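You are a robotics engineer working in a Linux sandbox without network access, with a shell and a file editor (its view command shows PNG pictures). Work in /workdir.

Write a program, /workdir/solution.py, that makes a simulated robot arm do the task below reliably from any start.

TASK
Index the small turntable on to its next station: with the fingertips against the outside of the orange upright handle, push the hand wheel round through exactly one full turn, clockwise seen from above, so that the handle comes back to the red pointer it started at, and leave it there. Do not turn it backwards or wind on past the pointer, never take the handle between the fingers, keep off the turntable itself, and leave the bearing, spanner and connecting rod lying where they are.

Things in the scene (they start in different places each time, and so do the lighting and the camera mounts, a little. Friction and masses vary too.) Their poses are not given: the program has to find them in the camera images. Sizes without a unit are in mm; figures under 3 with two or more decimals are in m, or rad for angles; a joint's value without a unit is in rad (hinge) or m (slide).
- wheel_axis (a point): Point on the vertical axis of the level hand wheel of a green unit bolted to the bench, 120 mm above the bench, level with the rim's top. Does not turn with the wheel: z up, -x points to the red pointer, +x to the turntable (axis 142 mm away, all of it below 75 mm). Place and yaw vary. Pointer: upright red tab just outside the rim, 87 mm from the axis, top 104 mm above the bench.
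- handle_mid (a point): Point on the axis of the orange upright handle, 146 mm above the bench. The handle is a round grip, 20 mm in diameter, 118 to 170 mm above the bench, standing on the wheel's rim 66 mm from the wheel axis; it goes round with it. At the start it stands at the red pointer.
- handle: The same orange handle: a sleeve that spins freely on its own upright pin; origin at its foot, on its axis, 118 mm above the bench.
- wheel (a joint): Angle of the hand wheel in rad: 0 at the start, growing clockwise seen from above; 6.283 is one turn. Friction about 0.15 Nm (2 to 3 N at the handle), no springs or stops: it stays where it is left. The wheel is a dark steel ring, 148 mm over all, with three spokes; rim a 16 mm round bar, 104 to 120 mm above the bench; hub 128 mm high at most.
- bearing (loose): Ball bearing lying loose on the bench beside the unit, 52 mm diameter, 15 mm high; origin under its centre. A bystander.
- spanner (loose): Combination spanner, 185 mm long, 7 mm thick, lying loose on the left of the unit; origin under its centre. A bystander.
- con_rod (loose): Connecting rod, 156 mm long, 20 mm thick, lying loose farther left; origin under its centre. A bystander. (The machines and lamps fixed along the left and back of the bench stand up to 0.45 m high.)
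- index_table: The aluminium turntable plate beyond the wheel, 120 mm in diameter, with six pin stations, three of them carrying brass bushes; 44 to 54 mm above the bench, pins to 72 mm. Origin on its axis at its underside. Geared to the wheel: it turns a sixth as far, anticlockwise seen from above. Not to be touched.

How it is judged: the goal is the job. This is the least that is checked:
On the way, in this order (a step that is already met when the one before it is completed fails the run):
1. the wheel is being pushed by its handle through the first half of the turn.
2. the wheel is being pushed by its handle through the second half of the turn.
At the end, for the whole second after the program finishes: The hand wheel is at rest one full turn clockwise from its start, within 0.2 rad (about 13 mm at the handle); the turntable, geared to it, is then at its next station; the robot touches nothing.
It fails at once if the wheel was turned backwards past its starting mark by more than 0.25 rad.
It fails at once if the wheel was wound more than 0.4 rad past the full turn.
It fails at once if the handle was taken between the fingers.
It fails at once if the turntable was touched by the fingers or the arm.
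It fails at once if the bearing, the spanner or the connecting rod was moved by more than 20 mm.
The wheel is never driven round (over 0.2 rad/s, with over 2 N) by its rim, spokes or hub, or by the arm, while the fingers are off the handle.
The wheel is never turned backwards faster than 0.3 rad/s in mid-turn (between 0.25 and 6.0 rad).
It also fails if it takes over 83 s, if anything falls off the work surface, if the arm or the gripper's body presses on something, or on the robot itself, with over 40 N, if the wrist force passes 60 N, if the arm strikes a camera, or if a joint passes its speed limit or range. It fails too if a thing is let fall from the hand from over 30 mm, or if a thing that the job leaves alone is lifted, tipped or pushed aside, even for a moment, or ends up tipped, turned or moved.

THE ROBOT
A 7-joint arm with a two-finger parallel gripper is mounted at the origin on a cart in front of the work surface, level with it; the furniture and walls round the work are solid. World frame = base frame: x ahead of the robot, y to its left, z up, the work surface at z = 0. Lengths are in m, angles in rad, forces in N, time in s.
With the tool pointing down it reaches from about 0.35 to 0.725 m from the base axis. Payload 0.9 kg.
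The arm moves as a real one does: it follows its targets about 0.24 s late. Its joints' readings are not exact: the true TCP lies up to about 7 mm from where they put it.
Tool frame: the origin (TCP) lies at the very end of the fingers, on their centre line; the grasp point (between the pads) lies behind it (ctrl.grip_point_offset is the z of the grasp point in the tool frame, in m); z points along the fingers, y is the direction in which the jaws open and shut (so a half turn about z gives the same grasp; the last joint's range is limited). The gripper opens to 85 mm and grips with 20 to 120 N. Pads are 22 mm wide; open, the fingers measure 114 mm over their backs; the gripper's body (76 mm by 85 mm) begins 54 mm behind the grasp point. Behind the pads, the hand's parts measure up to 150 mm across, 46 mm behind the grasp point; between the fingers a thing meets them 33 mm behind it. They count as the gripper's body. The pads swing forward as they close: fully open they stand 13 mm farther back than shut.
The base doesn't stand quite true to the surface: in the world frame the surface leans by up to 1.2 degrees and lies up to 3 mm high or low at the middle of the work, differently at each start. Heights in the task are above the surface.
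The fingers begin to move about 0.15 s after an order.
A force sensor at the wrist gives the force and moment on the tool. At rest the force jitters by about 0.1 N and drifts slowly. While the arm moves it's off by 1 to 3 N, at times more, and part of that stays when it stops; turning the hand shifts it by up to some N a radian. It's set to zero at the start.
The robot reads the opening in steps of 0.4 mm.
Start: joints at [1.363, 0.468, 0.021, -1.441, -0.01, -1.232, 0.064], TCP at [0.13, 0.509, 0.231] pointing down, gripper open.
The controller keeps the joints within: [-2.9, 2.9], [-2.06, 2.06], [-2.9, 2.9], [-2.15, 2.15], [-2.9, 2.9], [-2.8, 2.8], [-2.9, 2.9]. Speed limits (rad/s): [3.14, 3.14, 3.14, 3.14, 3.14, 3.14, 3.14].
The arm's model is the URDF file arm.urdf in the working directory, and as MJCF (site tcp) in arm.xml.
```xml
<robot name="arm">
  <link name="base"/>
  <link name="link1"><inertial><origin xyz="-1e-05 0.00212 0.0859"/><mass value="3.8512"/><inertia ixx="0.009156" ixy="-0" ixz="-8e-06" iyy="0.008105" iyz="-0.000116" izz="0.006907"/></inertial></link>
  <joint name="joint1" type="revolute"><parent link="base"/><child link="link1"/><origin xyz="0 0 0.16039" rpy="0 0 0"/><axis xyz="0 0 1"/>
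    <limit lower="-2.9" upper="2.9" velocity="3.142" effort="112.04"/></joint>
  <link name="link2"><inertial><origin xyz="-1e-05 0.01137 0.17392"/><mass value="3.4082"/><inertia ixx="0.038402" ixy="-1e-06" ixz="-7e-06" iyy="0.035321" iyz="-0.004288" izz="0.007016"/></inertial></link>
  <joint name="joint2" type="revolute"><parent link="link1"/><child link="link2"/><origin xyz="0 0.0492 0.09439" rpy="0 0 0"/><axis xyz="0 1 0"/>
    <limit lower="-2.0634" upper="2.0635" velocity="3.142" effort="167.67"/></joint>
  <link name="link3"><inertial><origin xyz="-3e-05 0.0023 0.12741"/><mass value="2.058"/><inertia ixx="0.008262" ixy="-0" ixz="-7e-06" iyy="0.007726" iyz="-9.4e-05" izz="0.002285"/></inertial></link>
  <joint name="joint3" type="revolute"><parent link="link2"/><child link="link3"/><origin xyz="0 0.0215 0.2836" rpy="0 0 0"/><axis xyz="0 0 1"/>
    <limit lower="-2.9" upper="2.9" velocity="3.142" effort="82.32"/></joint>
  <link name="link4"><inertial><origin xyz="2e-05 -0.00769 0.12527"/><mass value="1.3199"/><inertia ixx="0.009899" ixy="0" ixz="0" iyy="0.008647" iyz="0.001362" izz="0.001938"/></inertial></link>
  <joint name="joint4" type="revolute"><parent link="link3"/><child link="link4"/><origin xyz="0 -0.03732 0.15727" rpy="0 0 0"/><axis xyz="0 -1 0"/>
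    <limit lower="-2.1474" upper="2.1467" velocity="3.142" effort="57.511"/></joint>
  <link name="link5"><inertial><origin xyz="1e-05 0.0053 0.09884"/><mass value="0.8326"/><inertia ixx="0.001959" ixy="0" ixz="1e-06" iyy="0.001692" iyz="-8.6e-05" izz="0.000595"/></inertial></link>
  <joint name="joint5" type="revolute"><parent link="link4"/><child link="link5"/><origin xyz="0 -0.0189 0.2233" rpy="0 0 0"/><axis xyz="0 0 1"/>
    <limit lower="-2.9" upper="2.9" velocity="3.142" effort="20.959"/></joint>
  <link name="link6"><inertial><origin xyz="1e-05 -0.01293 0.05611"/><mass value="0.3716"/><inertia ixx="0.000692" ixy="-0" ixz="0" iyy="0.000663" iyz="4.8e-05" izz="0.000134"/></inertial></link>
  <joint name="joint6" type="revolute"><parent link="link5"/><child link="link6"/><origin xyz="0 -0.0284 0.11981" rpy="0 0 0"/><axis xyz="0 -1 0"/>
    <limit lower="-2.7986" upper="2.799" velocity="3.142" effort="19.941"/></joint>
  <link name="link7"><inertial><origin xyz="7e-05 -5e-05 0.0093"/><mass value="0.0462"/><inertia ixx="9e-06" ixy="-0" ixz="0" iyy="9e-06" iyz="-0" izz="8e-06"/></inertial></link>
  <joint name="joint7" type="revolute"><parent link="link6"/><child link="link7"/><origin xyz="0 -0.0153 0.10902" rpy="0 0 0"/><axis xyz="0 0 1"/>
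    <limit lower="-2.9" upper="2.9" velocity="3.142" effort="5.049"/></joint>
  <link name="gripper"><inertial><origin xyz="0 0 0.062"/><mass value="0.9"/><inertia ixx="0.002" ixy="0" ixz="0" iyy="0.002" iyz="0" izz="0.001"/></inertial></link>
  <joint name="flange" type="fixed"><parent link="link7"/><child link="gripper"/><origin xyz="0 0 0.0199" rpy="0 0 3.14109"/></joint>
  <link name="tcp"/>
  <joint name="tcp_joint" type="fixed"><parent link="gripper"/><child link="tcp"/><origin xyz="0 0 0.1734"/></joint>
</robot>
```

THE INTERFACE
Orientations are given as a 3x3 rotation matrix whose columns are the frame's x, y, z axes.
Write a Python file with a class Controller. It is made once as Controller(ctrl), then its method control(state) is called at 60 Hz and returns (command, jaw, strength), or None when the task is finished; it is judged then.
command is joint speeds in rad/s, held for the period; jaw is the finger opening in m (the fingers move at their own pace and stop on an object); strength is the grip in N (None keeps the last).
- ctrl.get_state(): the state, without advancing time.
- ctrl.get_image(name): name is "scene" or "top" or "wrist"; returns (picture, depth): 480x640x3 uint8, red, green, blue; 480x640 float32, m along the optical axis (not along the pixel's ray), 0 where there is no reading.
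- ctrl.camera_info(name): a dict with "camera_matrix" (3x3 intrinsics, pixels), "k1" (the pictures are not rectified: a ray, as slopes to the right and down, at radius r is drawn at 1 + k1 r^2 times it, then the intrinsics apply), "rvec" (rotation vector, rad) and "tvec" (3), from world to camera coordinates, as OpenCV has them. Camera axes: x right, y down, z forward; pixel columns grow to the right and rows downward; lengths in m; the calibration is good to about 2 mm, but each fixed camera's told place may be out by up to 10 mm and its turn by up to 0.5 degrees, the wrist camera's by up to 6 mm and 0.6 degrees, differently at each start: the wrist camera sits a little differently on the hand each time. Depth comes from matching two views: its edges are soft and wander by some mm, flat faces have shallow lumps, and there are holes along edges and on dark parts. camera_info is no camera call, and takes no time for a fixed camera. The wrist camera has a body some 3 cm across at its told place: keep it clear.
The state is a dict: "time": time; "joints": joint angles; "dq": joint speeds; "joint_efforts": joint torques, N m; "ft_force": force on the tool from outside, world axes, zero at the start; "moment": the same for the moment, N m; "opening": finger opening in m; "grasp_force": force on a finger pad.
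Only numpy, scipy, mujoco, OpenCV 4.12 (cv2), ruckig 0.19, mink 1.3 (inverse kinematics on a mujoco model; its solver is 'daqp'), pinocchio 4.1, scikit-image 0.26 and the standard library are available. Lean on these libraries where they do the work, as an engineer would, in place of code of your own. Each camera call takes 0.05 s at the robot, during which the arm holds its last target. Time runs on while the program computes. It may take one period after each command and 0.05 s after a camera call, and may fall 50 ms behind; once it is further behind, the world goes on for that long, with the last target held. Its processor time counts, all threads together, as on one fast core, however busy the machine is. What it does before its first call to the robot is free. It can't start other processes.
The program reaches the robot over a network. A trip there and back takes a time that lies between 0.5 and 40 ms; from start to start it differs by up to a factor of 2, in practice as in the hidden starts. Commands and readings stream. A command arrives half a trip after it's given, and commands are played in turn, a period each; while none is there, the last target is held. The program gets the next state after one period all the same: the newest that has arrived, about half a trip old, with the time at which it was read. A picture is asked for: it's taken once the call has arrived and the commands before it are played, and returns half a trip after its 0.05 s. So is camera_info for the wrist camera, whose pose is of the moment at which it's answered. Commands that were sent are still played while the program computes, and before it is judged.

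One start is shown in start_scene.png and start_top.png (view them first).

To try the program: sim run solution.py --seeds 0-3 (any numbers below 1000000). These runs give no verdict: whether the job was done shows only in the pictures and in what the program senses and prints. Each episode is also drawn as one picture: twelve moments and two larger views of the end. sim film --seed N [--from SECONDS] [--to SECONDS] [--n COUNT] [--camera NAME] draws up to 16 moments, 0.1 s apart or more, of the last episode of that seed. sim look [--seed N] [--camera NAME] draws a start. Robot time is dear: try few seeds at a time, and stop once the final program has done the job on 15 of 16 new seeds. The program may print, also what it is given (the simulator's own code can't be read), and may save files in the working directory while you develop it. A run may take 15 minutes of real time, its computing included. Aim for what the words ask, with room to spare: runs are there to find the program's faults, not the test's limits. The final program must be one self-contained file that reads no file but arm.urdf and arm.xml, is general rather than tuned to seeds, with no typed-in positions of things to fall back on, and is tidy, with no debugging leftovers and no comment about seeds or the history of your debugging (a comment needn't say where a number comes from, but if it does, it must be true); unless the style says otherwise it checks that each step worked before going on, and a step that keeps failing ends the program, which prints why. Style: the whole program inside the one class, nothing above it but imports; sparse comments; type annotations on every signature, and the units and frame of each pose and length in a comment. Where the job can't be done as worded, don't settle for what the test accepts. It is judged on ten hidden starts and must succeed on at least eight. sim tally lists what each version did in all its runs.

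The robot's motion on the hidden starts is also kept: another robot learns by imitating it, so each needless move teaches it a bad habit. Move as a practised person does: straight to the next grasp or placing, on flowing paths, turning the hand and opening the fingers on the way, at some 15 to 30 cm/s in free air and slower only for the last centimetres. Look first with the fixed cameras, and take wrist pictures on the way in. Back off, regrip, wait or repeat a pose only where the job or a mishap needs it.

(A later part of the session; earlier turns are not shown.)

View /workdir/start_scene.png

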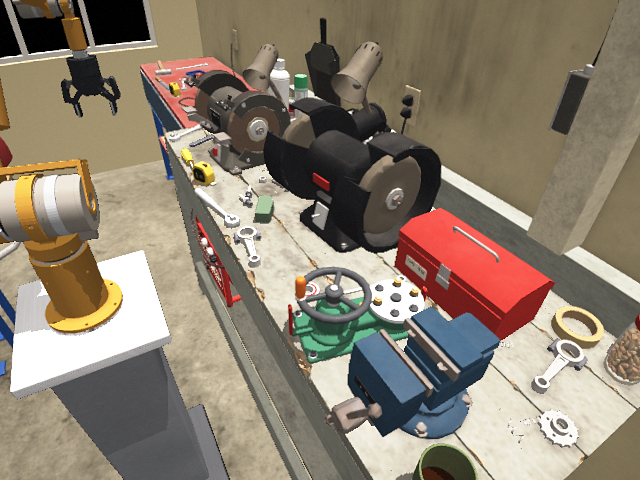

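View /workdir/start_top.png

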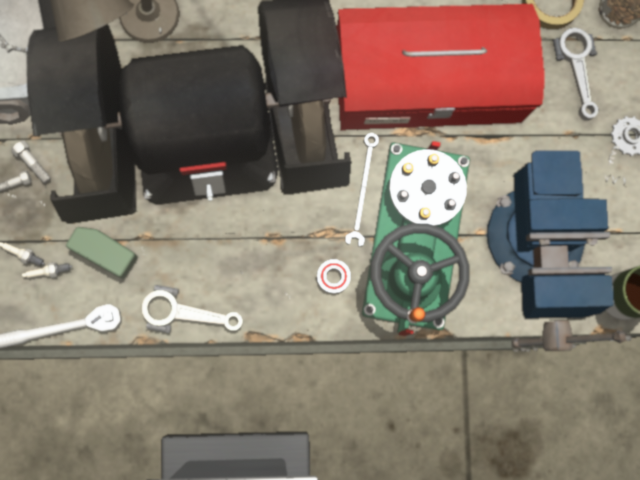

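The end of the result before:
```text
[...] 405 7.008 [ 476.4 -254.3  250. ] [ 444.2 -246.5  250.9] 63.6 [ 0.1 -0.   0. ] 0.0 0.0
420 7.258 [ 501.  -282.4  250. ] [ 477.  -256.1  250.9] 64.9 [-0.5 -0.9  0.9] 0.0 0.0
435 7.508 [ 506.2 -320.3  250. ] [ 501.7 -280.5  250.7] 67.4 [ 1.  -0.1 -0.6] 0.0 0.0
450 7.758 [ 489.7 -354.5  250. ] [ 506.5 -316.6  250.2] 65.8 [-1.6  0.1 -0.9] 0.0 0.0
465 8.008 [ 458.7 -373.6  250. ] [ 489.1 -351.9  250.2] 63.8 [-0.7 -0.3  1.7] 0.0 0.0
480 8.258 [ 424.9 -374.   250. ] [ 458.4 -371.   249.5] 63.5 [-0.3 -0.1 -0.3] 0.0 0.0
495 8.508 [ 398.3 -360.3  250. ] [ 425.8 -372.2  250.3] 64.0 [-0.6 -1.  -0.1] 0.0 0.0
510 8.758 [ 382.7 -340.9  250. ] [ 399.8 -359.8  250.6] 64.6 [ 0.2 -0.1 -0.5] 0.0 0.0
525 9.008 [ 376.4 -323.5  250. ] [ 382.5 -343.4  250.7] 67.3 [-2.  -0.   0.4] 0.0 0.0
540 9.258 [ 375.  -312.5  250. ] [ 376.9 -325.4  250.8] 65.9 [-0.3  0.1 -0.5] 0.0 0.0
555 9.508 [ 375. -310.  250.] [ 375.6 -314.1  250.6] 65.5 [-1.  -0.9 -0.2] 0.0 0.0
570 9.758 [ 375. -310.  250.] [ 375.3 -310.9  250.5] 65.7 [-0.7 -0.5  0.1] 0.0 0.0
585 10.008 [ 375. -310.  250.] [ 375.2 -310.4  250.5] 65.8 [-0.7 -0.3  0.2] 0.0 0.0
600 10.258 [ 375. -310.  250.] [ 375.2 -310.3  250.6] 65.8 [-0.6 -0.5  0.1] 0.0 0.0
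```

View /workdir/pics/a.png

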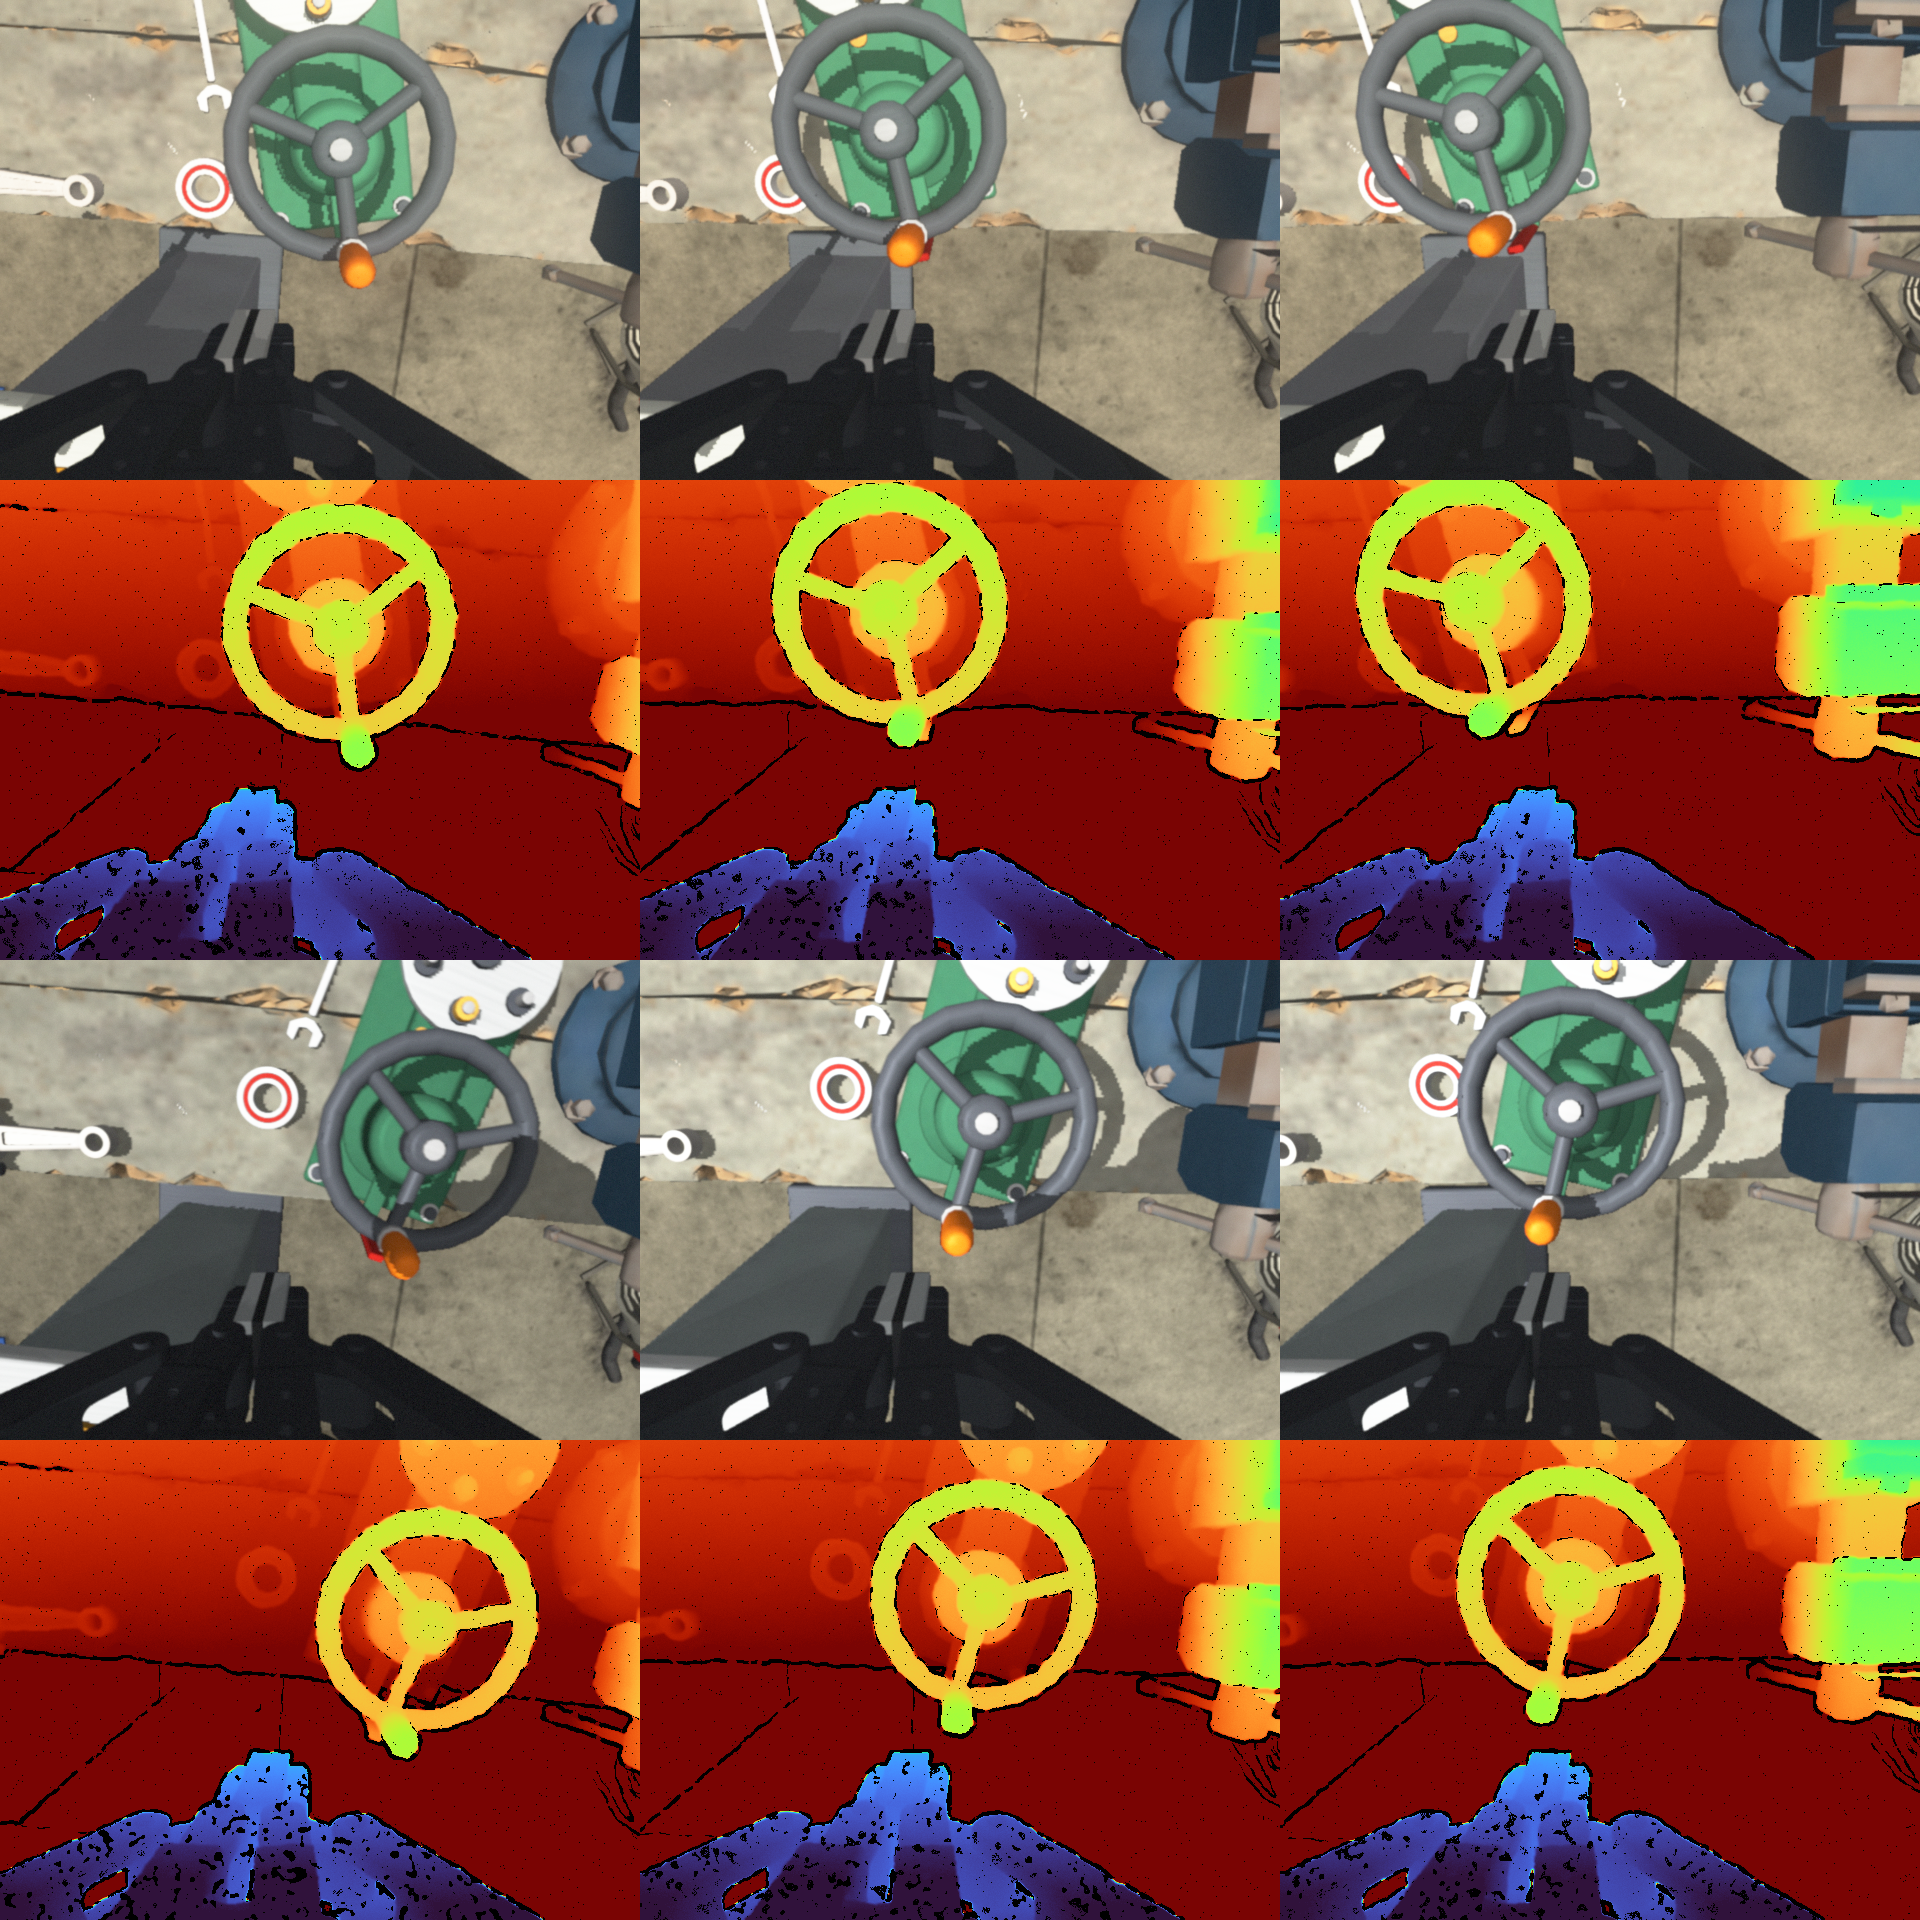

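```bash
cd /workdir; cat > dev/v4.py <<'E'
import pickle,glob,cv2,numpy as np,mujoco
from scipy.optimize import least_squares
m=mujoco.MjModel.from_xml_path('arm.xml');dd=mujoco.MjData(m)
def fk(q):
    dd.qpos[:]=q;mujoco.mj_kinematics(m,dd);T=np.eye(4);T[:3,3]=dd.site_xpos[0];T[:3,:3]=dd.site_xmat[0].reshape(3,3);return T
def cam(ci):
    R=cv2.Rodrigues(ci['rvec'])[0];T=np.eye(4);T[:3,:3]=R.T;T[:3,3]=-R.T@ci['tvec'];return T
def cloud(dep,ci,T):
    v,u=np.mgrid[:480,:640]
    xy=cv2.undistortPoints(np.stack([u,v],-1).reshape(-1,1,2).astype(float),ci['camera_matrix'],np.array([ci['k1'],0,0,0])).reshape(480,640,2)
    return np.dstack([xy*dep[...,None],dep])@T[:3,:3].T+T[:3,3]
def plot(a,b,ra,rb,col=None):
    I=np.zeros((480,480,3),np.uint8)
    for k in np.arange(-1,1,.01):
        j=int((k-ra)*6000);i=int((k-rb)*6000)
        if 0<=j<480:I[:,j]=(160 if abs(k)<1e-6 else 60)
        if 0<=i<480:I[479-i]=(160 if abs(k)<1e-6 else 60)
    j=((a-ra)*6000).astype(int);i=479-((b-rb)*6000).astype(int);k=(i>=0)&(i<480)&(j>=0)&(j<480);I[i[k],j[k]]=255 if col is None else col[k];return I
rows=[]
for f in sorted(glob.glob('dev/probe_*.pkl')):
    log,pics=pickle.load(open(f,'rb'))
    M=np.linalg.inv(fk(pics[1][5]['joints']))@cam(pics[1][2]);print(M.round(4))
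    for n,(im,dep),ci,t0,t1,t2 in pics[2:6]:
        for T in (fk(t0['joints'])@M,fk(t1['joints'])@M,cam(ci)):
            P=cloud(dep,ci,T);Q=P[(dep>0)&(abs(P[...,2]-.117)<.015)][::5]
            x=np.array([.43,-.315,.11]) 
            for w in (.03,.015,.011):
                q=Q[abs(np.hypot(*(Q[:,:2]-x[:2]).T)-.066)<w]
                r=least_squares(lambda x:np.hypot(np.hypot(*(q[:,:2]-x[:2]).T)-.066,q[:,2]-x[2])-.008,x if w<.03 else np.r_[x[:2],.1],loss='soft_l1',f_scale=.001);x=r.x
            hsv=cv2.cvtColor(im,cv2.COLOR_RGB2HSV)
            mk=(hsv[...,0]>6)&(hsv[...,0]<25)&(hsv[...,1]>140)&(dep>0)&(P[...,2]>.115)&(P[...,2]<.2)
            H=P[mk];top=H[H[:,2]>np.percentile(H[:,2],95)-.006]
            print((x*1e3).round(1),np.median(abs(r.fun)).round(4),(top.mean(0)*1e3).round(1),np.hypot(*(top.mean(0)-x)[:2]).round(4),end=' | ')
        print()
    F=cloud(dep,ci,M);k=(dep>0)&(dep<.19);F=F[k];c=np.clip(im[k][:,::-1]*1.5+50,0,255)
    h=top.mean(0)
    rows.append(np.hstack([plot(F[:,1],F[:,2],-.04,-.06,c),plot(F[:,0],F[:,2],-.04,-.06,c),plot(H[:,0]-h[0],H[:,2],-.04,.11),plot(np.hypot(*(Q[:,:2]-x[:2]).T),Q[:,2],.01,.08)]))
    rows.append(np.hstack([cv2.resize(im[190:380,160:350,::-1],(960,960),interpolation=cv2.INTER_CUBIC),cv2.resize(pics[6][1][0][220:380,240:400,::-1],(960,960),interpolation=cv2.INTER_CUBIC)]))
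cv2.imwrite('pics/a.png',np.vstack(rows[:3]))
E
python dev/v4.py
```

View /workdir/pics/a.png

```text
[[ 5.000e-04 -9.640e-01 -2.660e-01  6.730e-02]
 [ 1.000e+00  4.000e-04  4.000e-04  1.890e-02]
 [-2.000e-04 -2.660e-01  9.640e-01 -1.429e-01]
 [ 0.000e+00  0.000e+00  0.000e+00  1.000e+00]]
[ 431.4 -312.1  120.1] 0.0019 [ 387.5 -264.6  169.8] 0.0647 | [ 428.8 -322.7  120.4] 0.0019 [ 385.4 -275.2  170.1] 0.0643 | [ 428.8 -322.7  120.4] 0.0019 [ 385.4 -275.2  170.1] 0.0643 | 
[ 430.9 -314.4  120.6] 0.002 [ 386.5 -267.7  169.9] 0.0645 | [ 429.5 -319.9  121.1] 0.0019 [ 385.6 -273.2  169.9] 0.0641 | [ 429.5 -319.9  121. ] 0.0018 [ 385.6 -273.2  169.9] 0.0641 | 
[ 430.2 -315.3  121. ] 0.002 [ 385.9 -268.3  170. ] 0.0646 | [ 430.2 -315.3  121. ] 0.002 [ 385.9 -268.3  170. ] 0.0646 | [ 430.3 -315.3  121.1] 0.002 [ 385.9 -268.3  170. ] 0.0647 | 
[ 430.6 -315.5  120.8] 0.002 [ 386.1 -268.4  170.2] 0.0648 | [ 430.8 -315.3  120.5] 0.0019 [ 386.1 -268.4  170.2] 0.0648 | [ 430.6 -315.2  120.5] 0.0019 [ 386.1 -268.4  170.2] 0.0646 | 
[[ 5.000e-04 -9.640e-01 -2.660e-01  6.730e-02]
 [ 1.000e+00  4.000e-04  4.000e-04  1.890e-02]
 [-2.000e-04 -2.660e-01  9.640e-01 -1.429e-01]
 [ 0.000e+00  0.000e+00  0.000e+00  1.000e+00]]
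[ 433.1 -306.2  120.7] 0.0017 [ 369.3 -293.5  162.6] 0.0651 | [ 430.1 -316.8  121. ] 0.0016 [ 366.8 -303.9  162.9] 0.0646 | [ 430.4 -317.2  121. ] 0.0017 [ 366.8 -303.9  162.9] 0.065 | 
[ 431.4 -309.6  120.9] 0.0017 [ 368.8 -296.8  162.6] 0.0639 | [ 429.4 -317.5  107. ] 0.0007 [ 367.8 -302.2  162.5] 0.0635 | [ 429.4 -317.5  107. ] 0.0007 [ 367.8 -302.2  162.5] 0.0635 | 
[ 431.3 -311.6  120.9] 0.0017 [ 368.2 -297.8  162.7] 0.0646 | [ 431.3 -311.7  120.9] 0.0017 [ 368.2 -297.8  162.7] 0.0646 | [ 431.3 -311.7  120.9] 0.0017 [ 368.2 -297.8  162.7] 0.0646 | 
[ 431.1 -311.7  120.9] 0.0016 [ 368.2 -298.   162.7] 0.0644 | [ 431.1 -311.5  120.9] 0.0017 [ 368.2 -298.   162.7] 0.0643 | [ 431.  -311.7  120.9] 0.0016 [ 368.2 -298.   162.7] 0.0644 |
```

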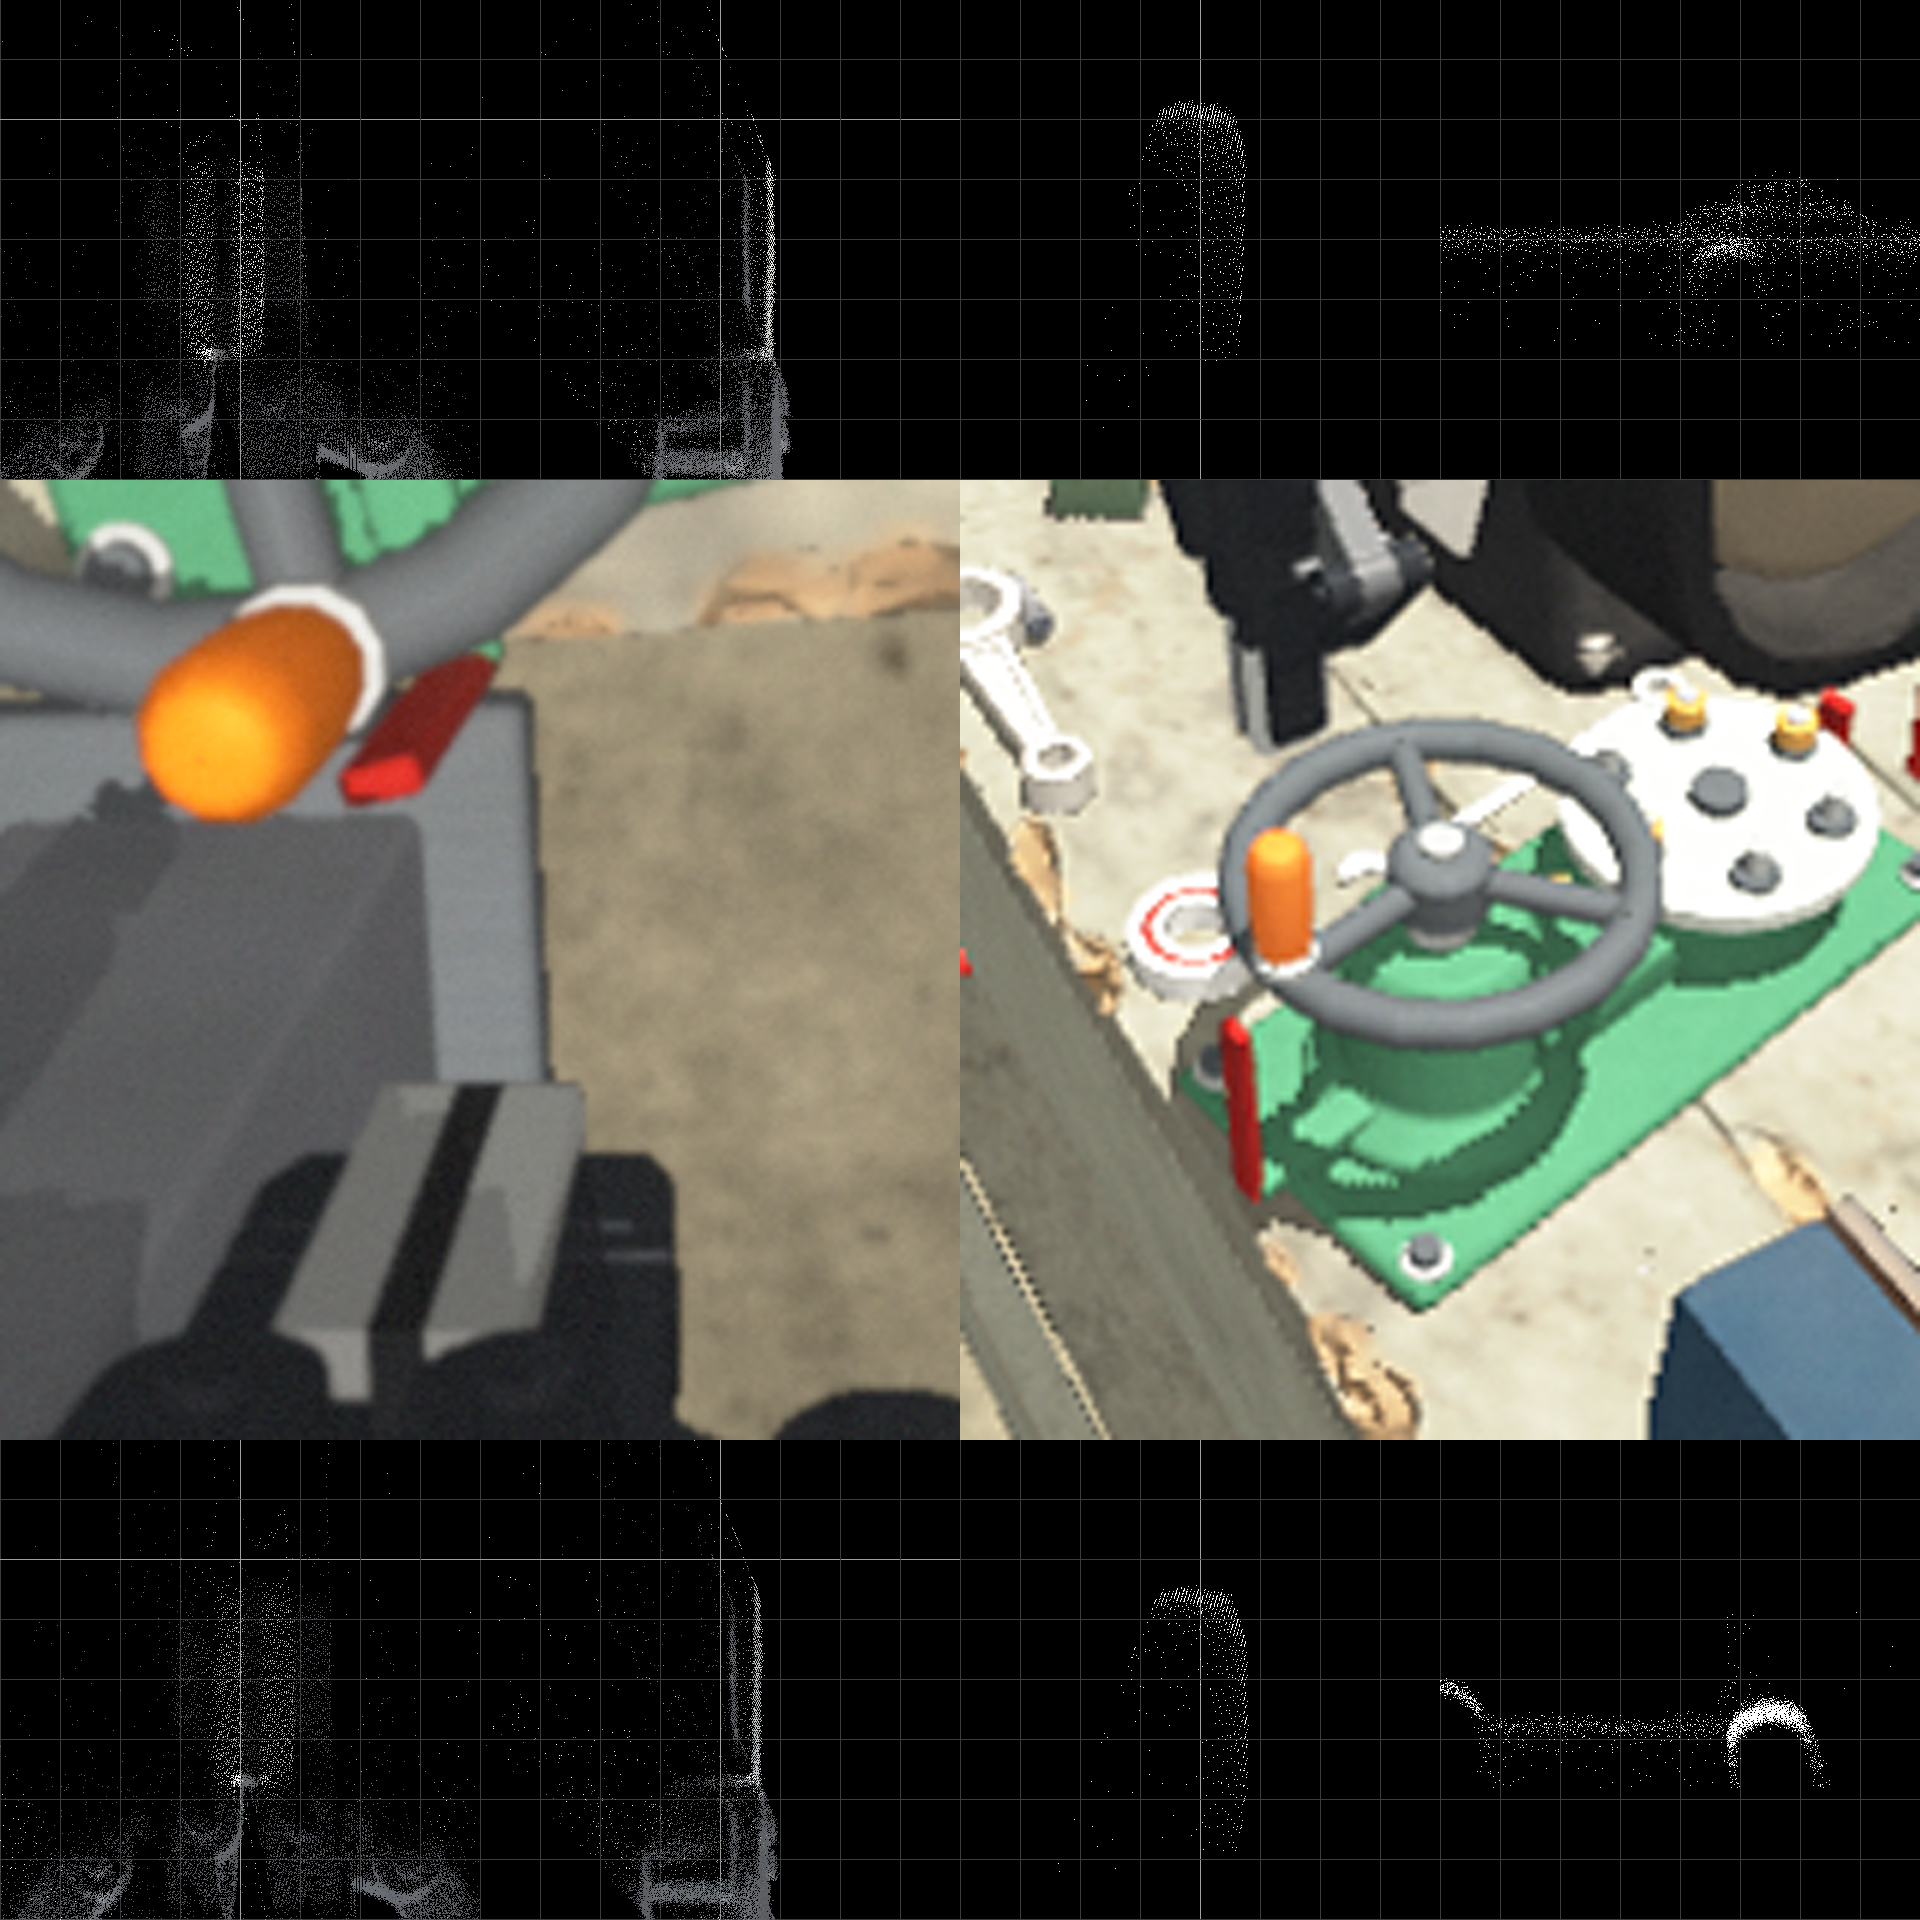

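```bash
cd /workdir; for s in $(seq 4 19); do sim look --seed $s --camera top; done | tail -3; ls pics; cat > dev/v5.py <<'E'
exec(open('dev/v4.py').read().split('rows=[]')[0])
for f in sorted(glob.glob('dev/probe_*.pkl')):
    log,pics=pickle.load(open(f,'rb'))
    M=np.linalg.inv(fk(pics[1][5]['joints']))@cam(pics[1][2])
    n,(im,dep),ci,t0,t1,t2=pics[4]
    P=cloud(dep,ci,cam(ci))[dep>.19];V=P[(P[:,1]<-.41)&(P[:,2]>.15)&(P[:,0]>.38)]
    print('vice',np.percentile(V,[1,50,99],axis=0).round(3))
    F=cloud(dep,ci,M)[(dep>0)&(dep<.13)]
    for y in np.arange(-.07,.075,.01):
        k=abs(F[:,1]-y)<.005
        if k.sum()>20: print(round(y,2),np.percentile(F[k,2],98).round(3),np.percentile(F[k,0],98).round(3),end='; ')
    print()
E
python dev/v5.py
```

```text
picture: /workdir/pics/look_14.png
picture: /workdir/pics/look_15.png
picture: /workdir/pics/look_16.png
a.png
film_6_1.png
film_6_2.png
look_1.png
look_10.png
look_11.png
look_12.png
look_13.png
look_14.png
look_15.png
look_16.png
look_2.png
look_3.png
look_4.png
look_5.png
look_6.png
look_7.png
look_8.png
look_9.png
w.png
vice [[ 0.4   -0.498  0.151]
 [ 0.434 -0.47   0.171]
 [ 0.505 -0.452  0.174]]
-0.06 -0.03 0.002; -0.05 -0.035 0.01; -0.04 -0.054 0.01; -0.03 -0.048 0.011; -0.02 -0.043 0.015; -0.01 -0.029 0.015; 0.0 -0.026 0.015; 0.01 -0.029 0.015; 0.02 -0.046 0.011; 0.03 -0.05 0.01; 0.04 -0.061 0.01; 0.05 -0.066 0.011; 0.06 -0.038 0.009; 
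vice [[ 0.395 -0.504  0.151]
 [ 0.43  -0.478  0.163]
 [ 0.507 -0.462  0.166]]
-0.05 -0.034 0.008; -0.04 -0.048 0.008; -0.03 -0.049 0.008; -0.02 -0.041 0.012; -0.01 -0.033 0.013; 0.0 -0.028 0.013; 0.01 -0.027 0.013; 0.02 -0.042 0.013; 0.03 -0.047 0.009; 0.04 -0.051 0.008; 0.05 -0.056 0.008; 0.06 -0.04 0.008;
```

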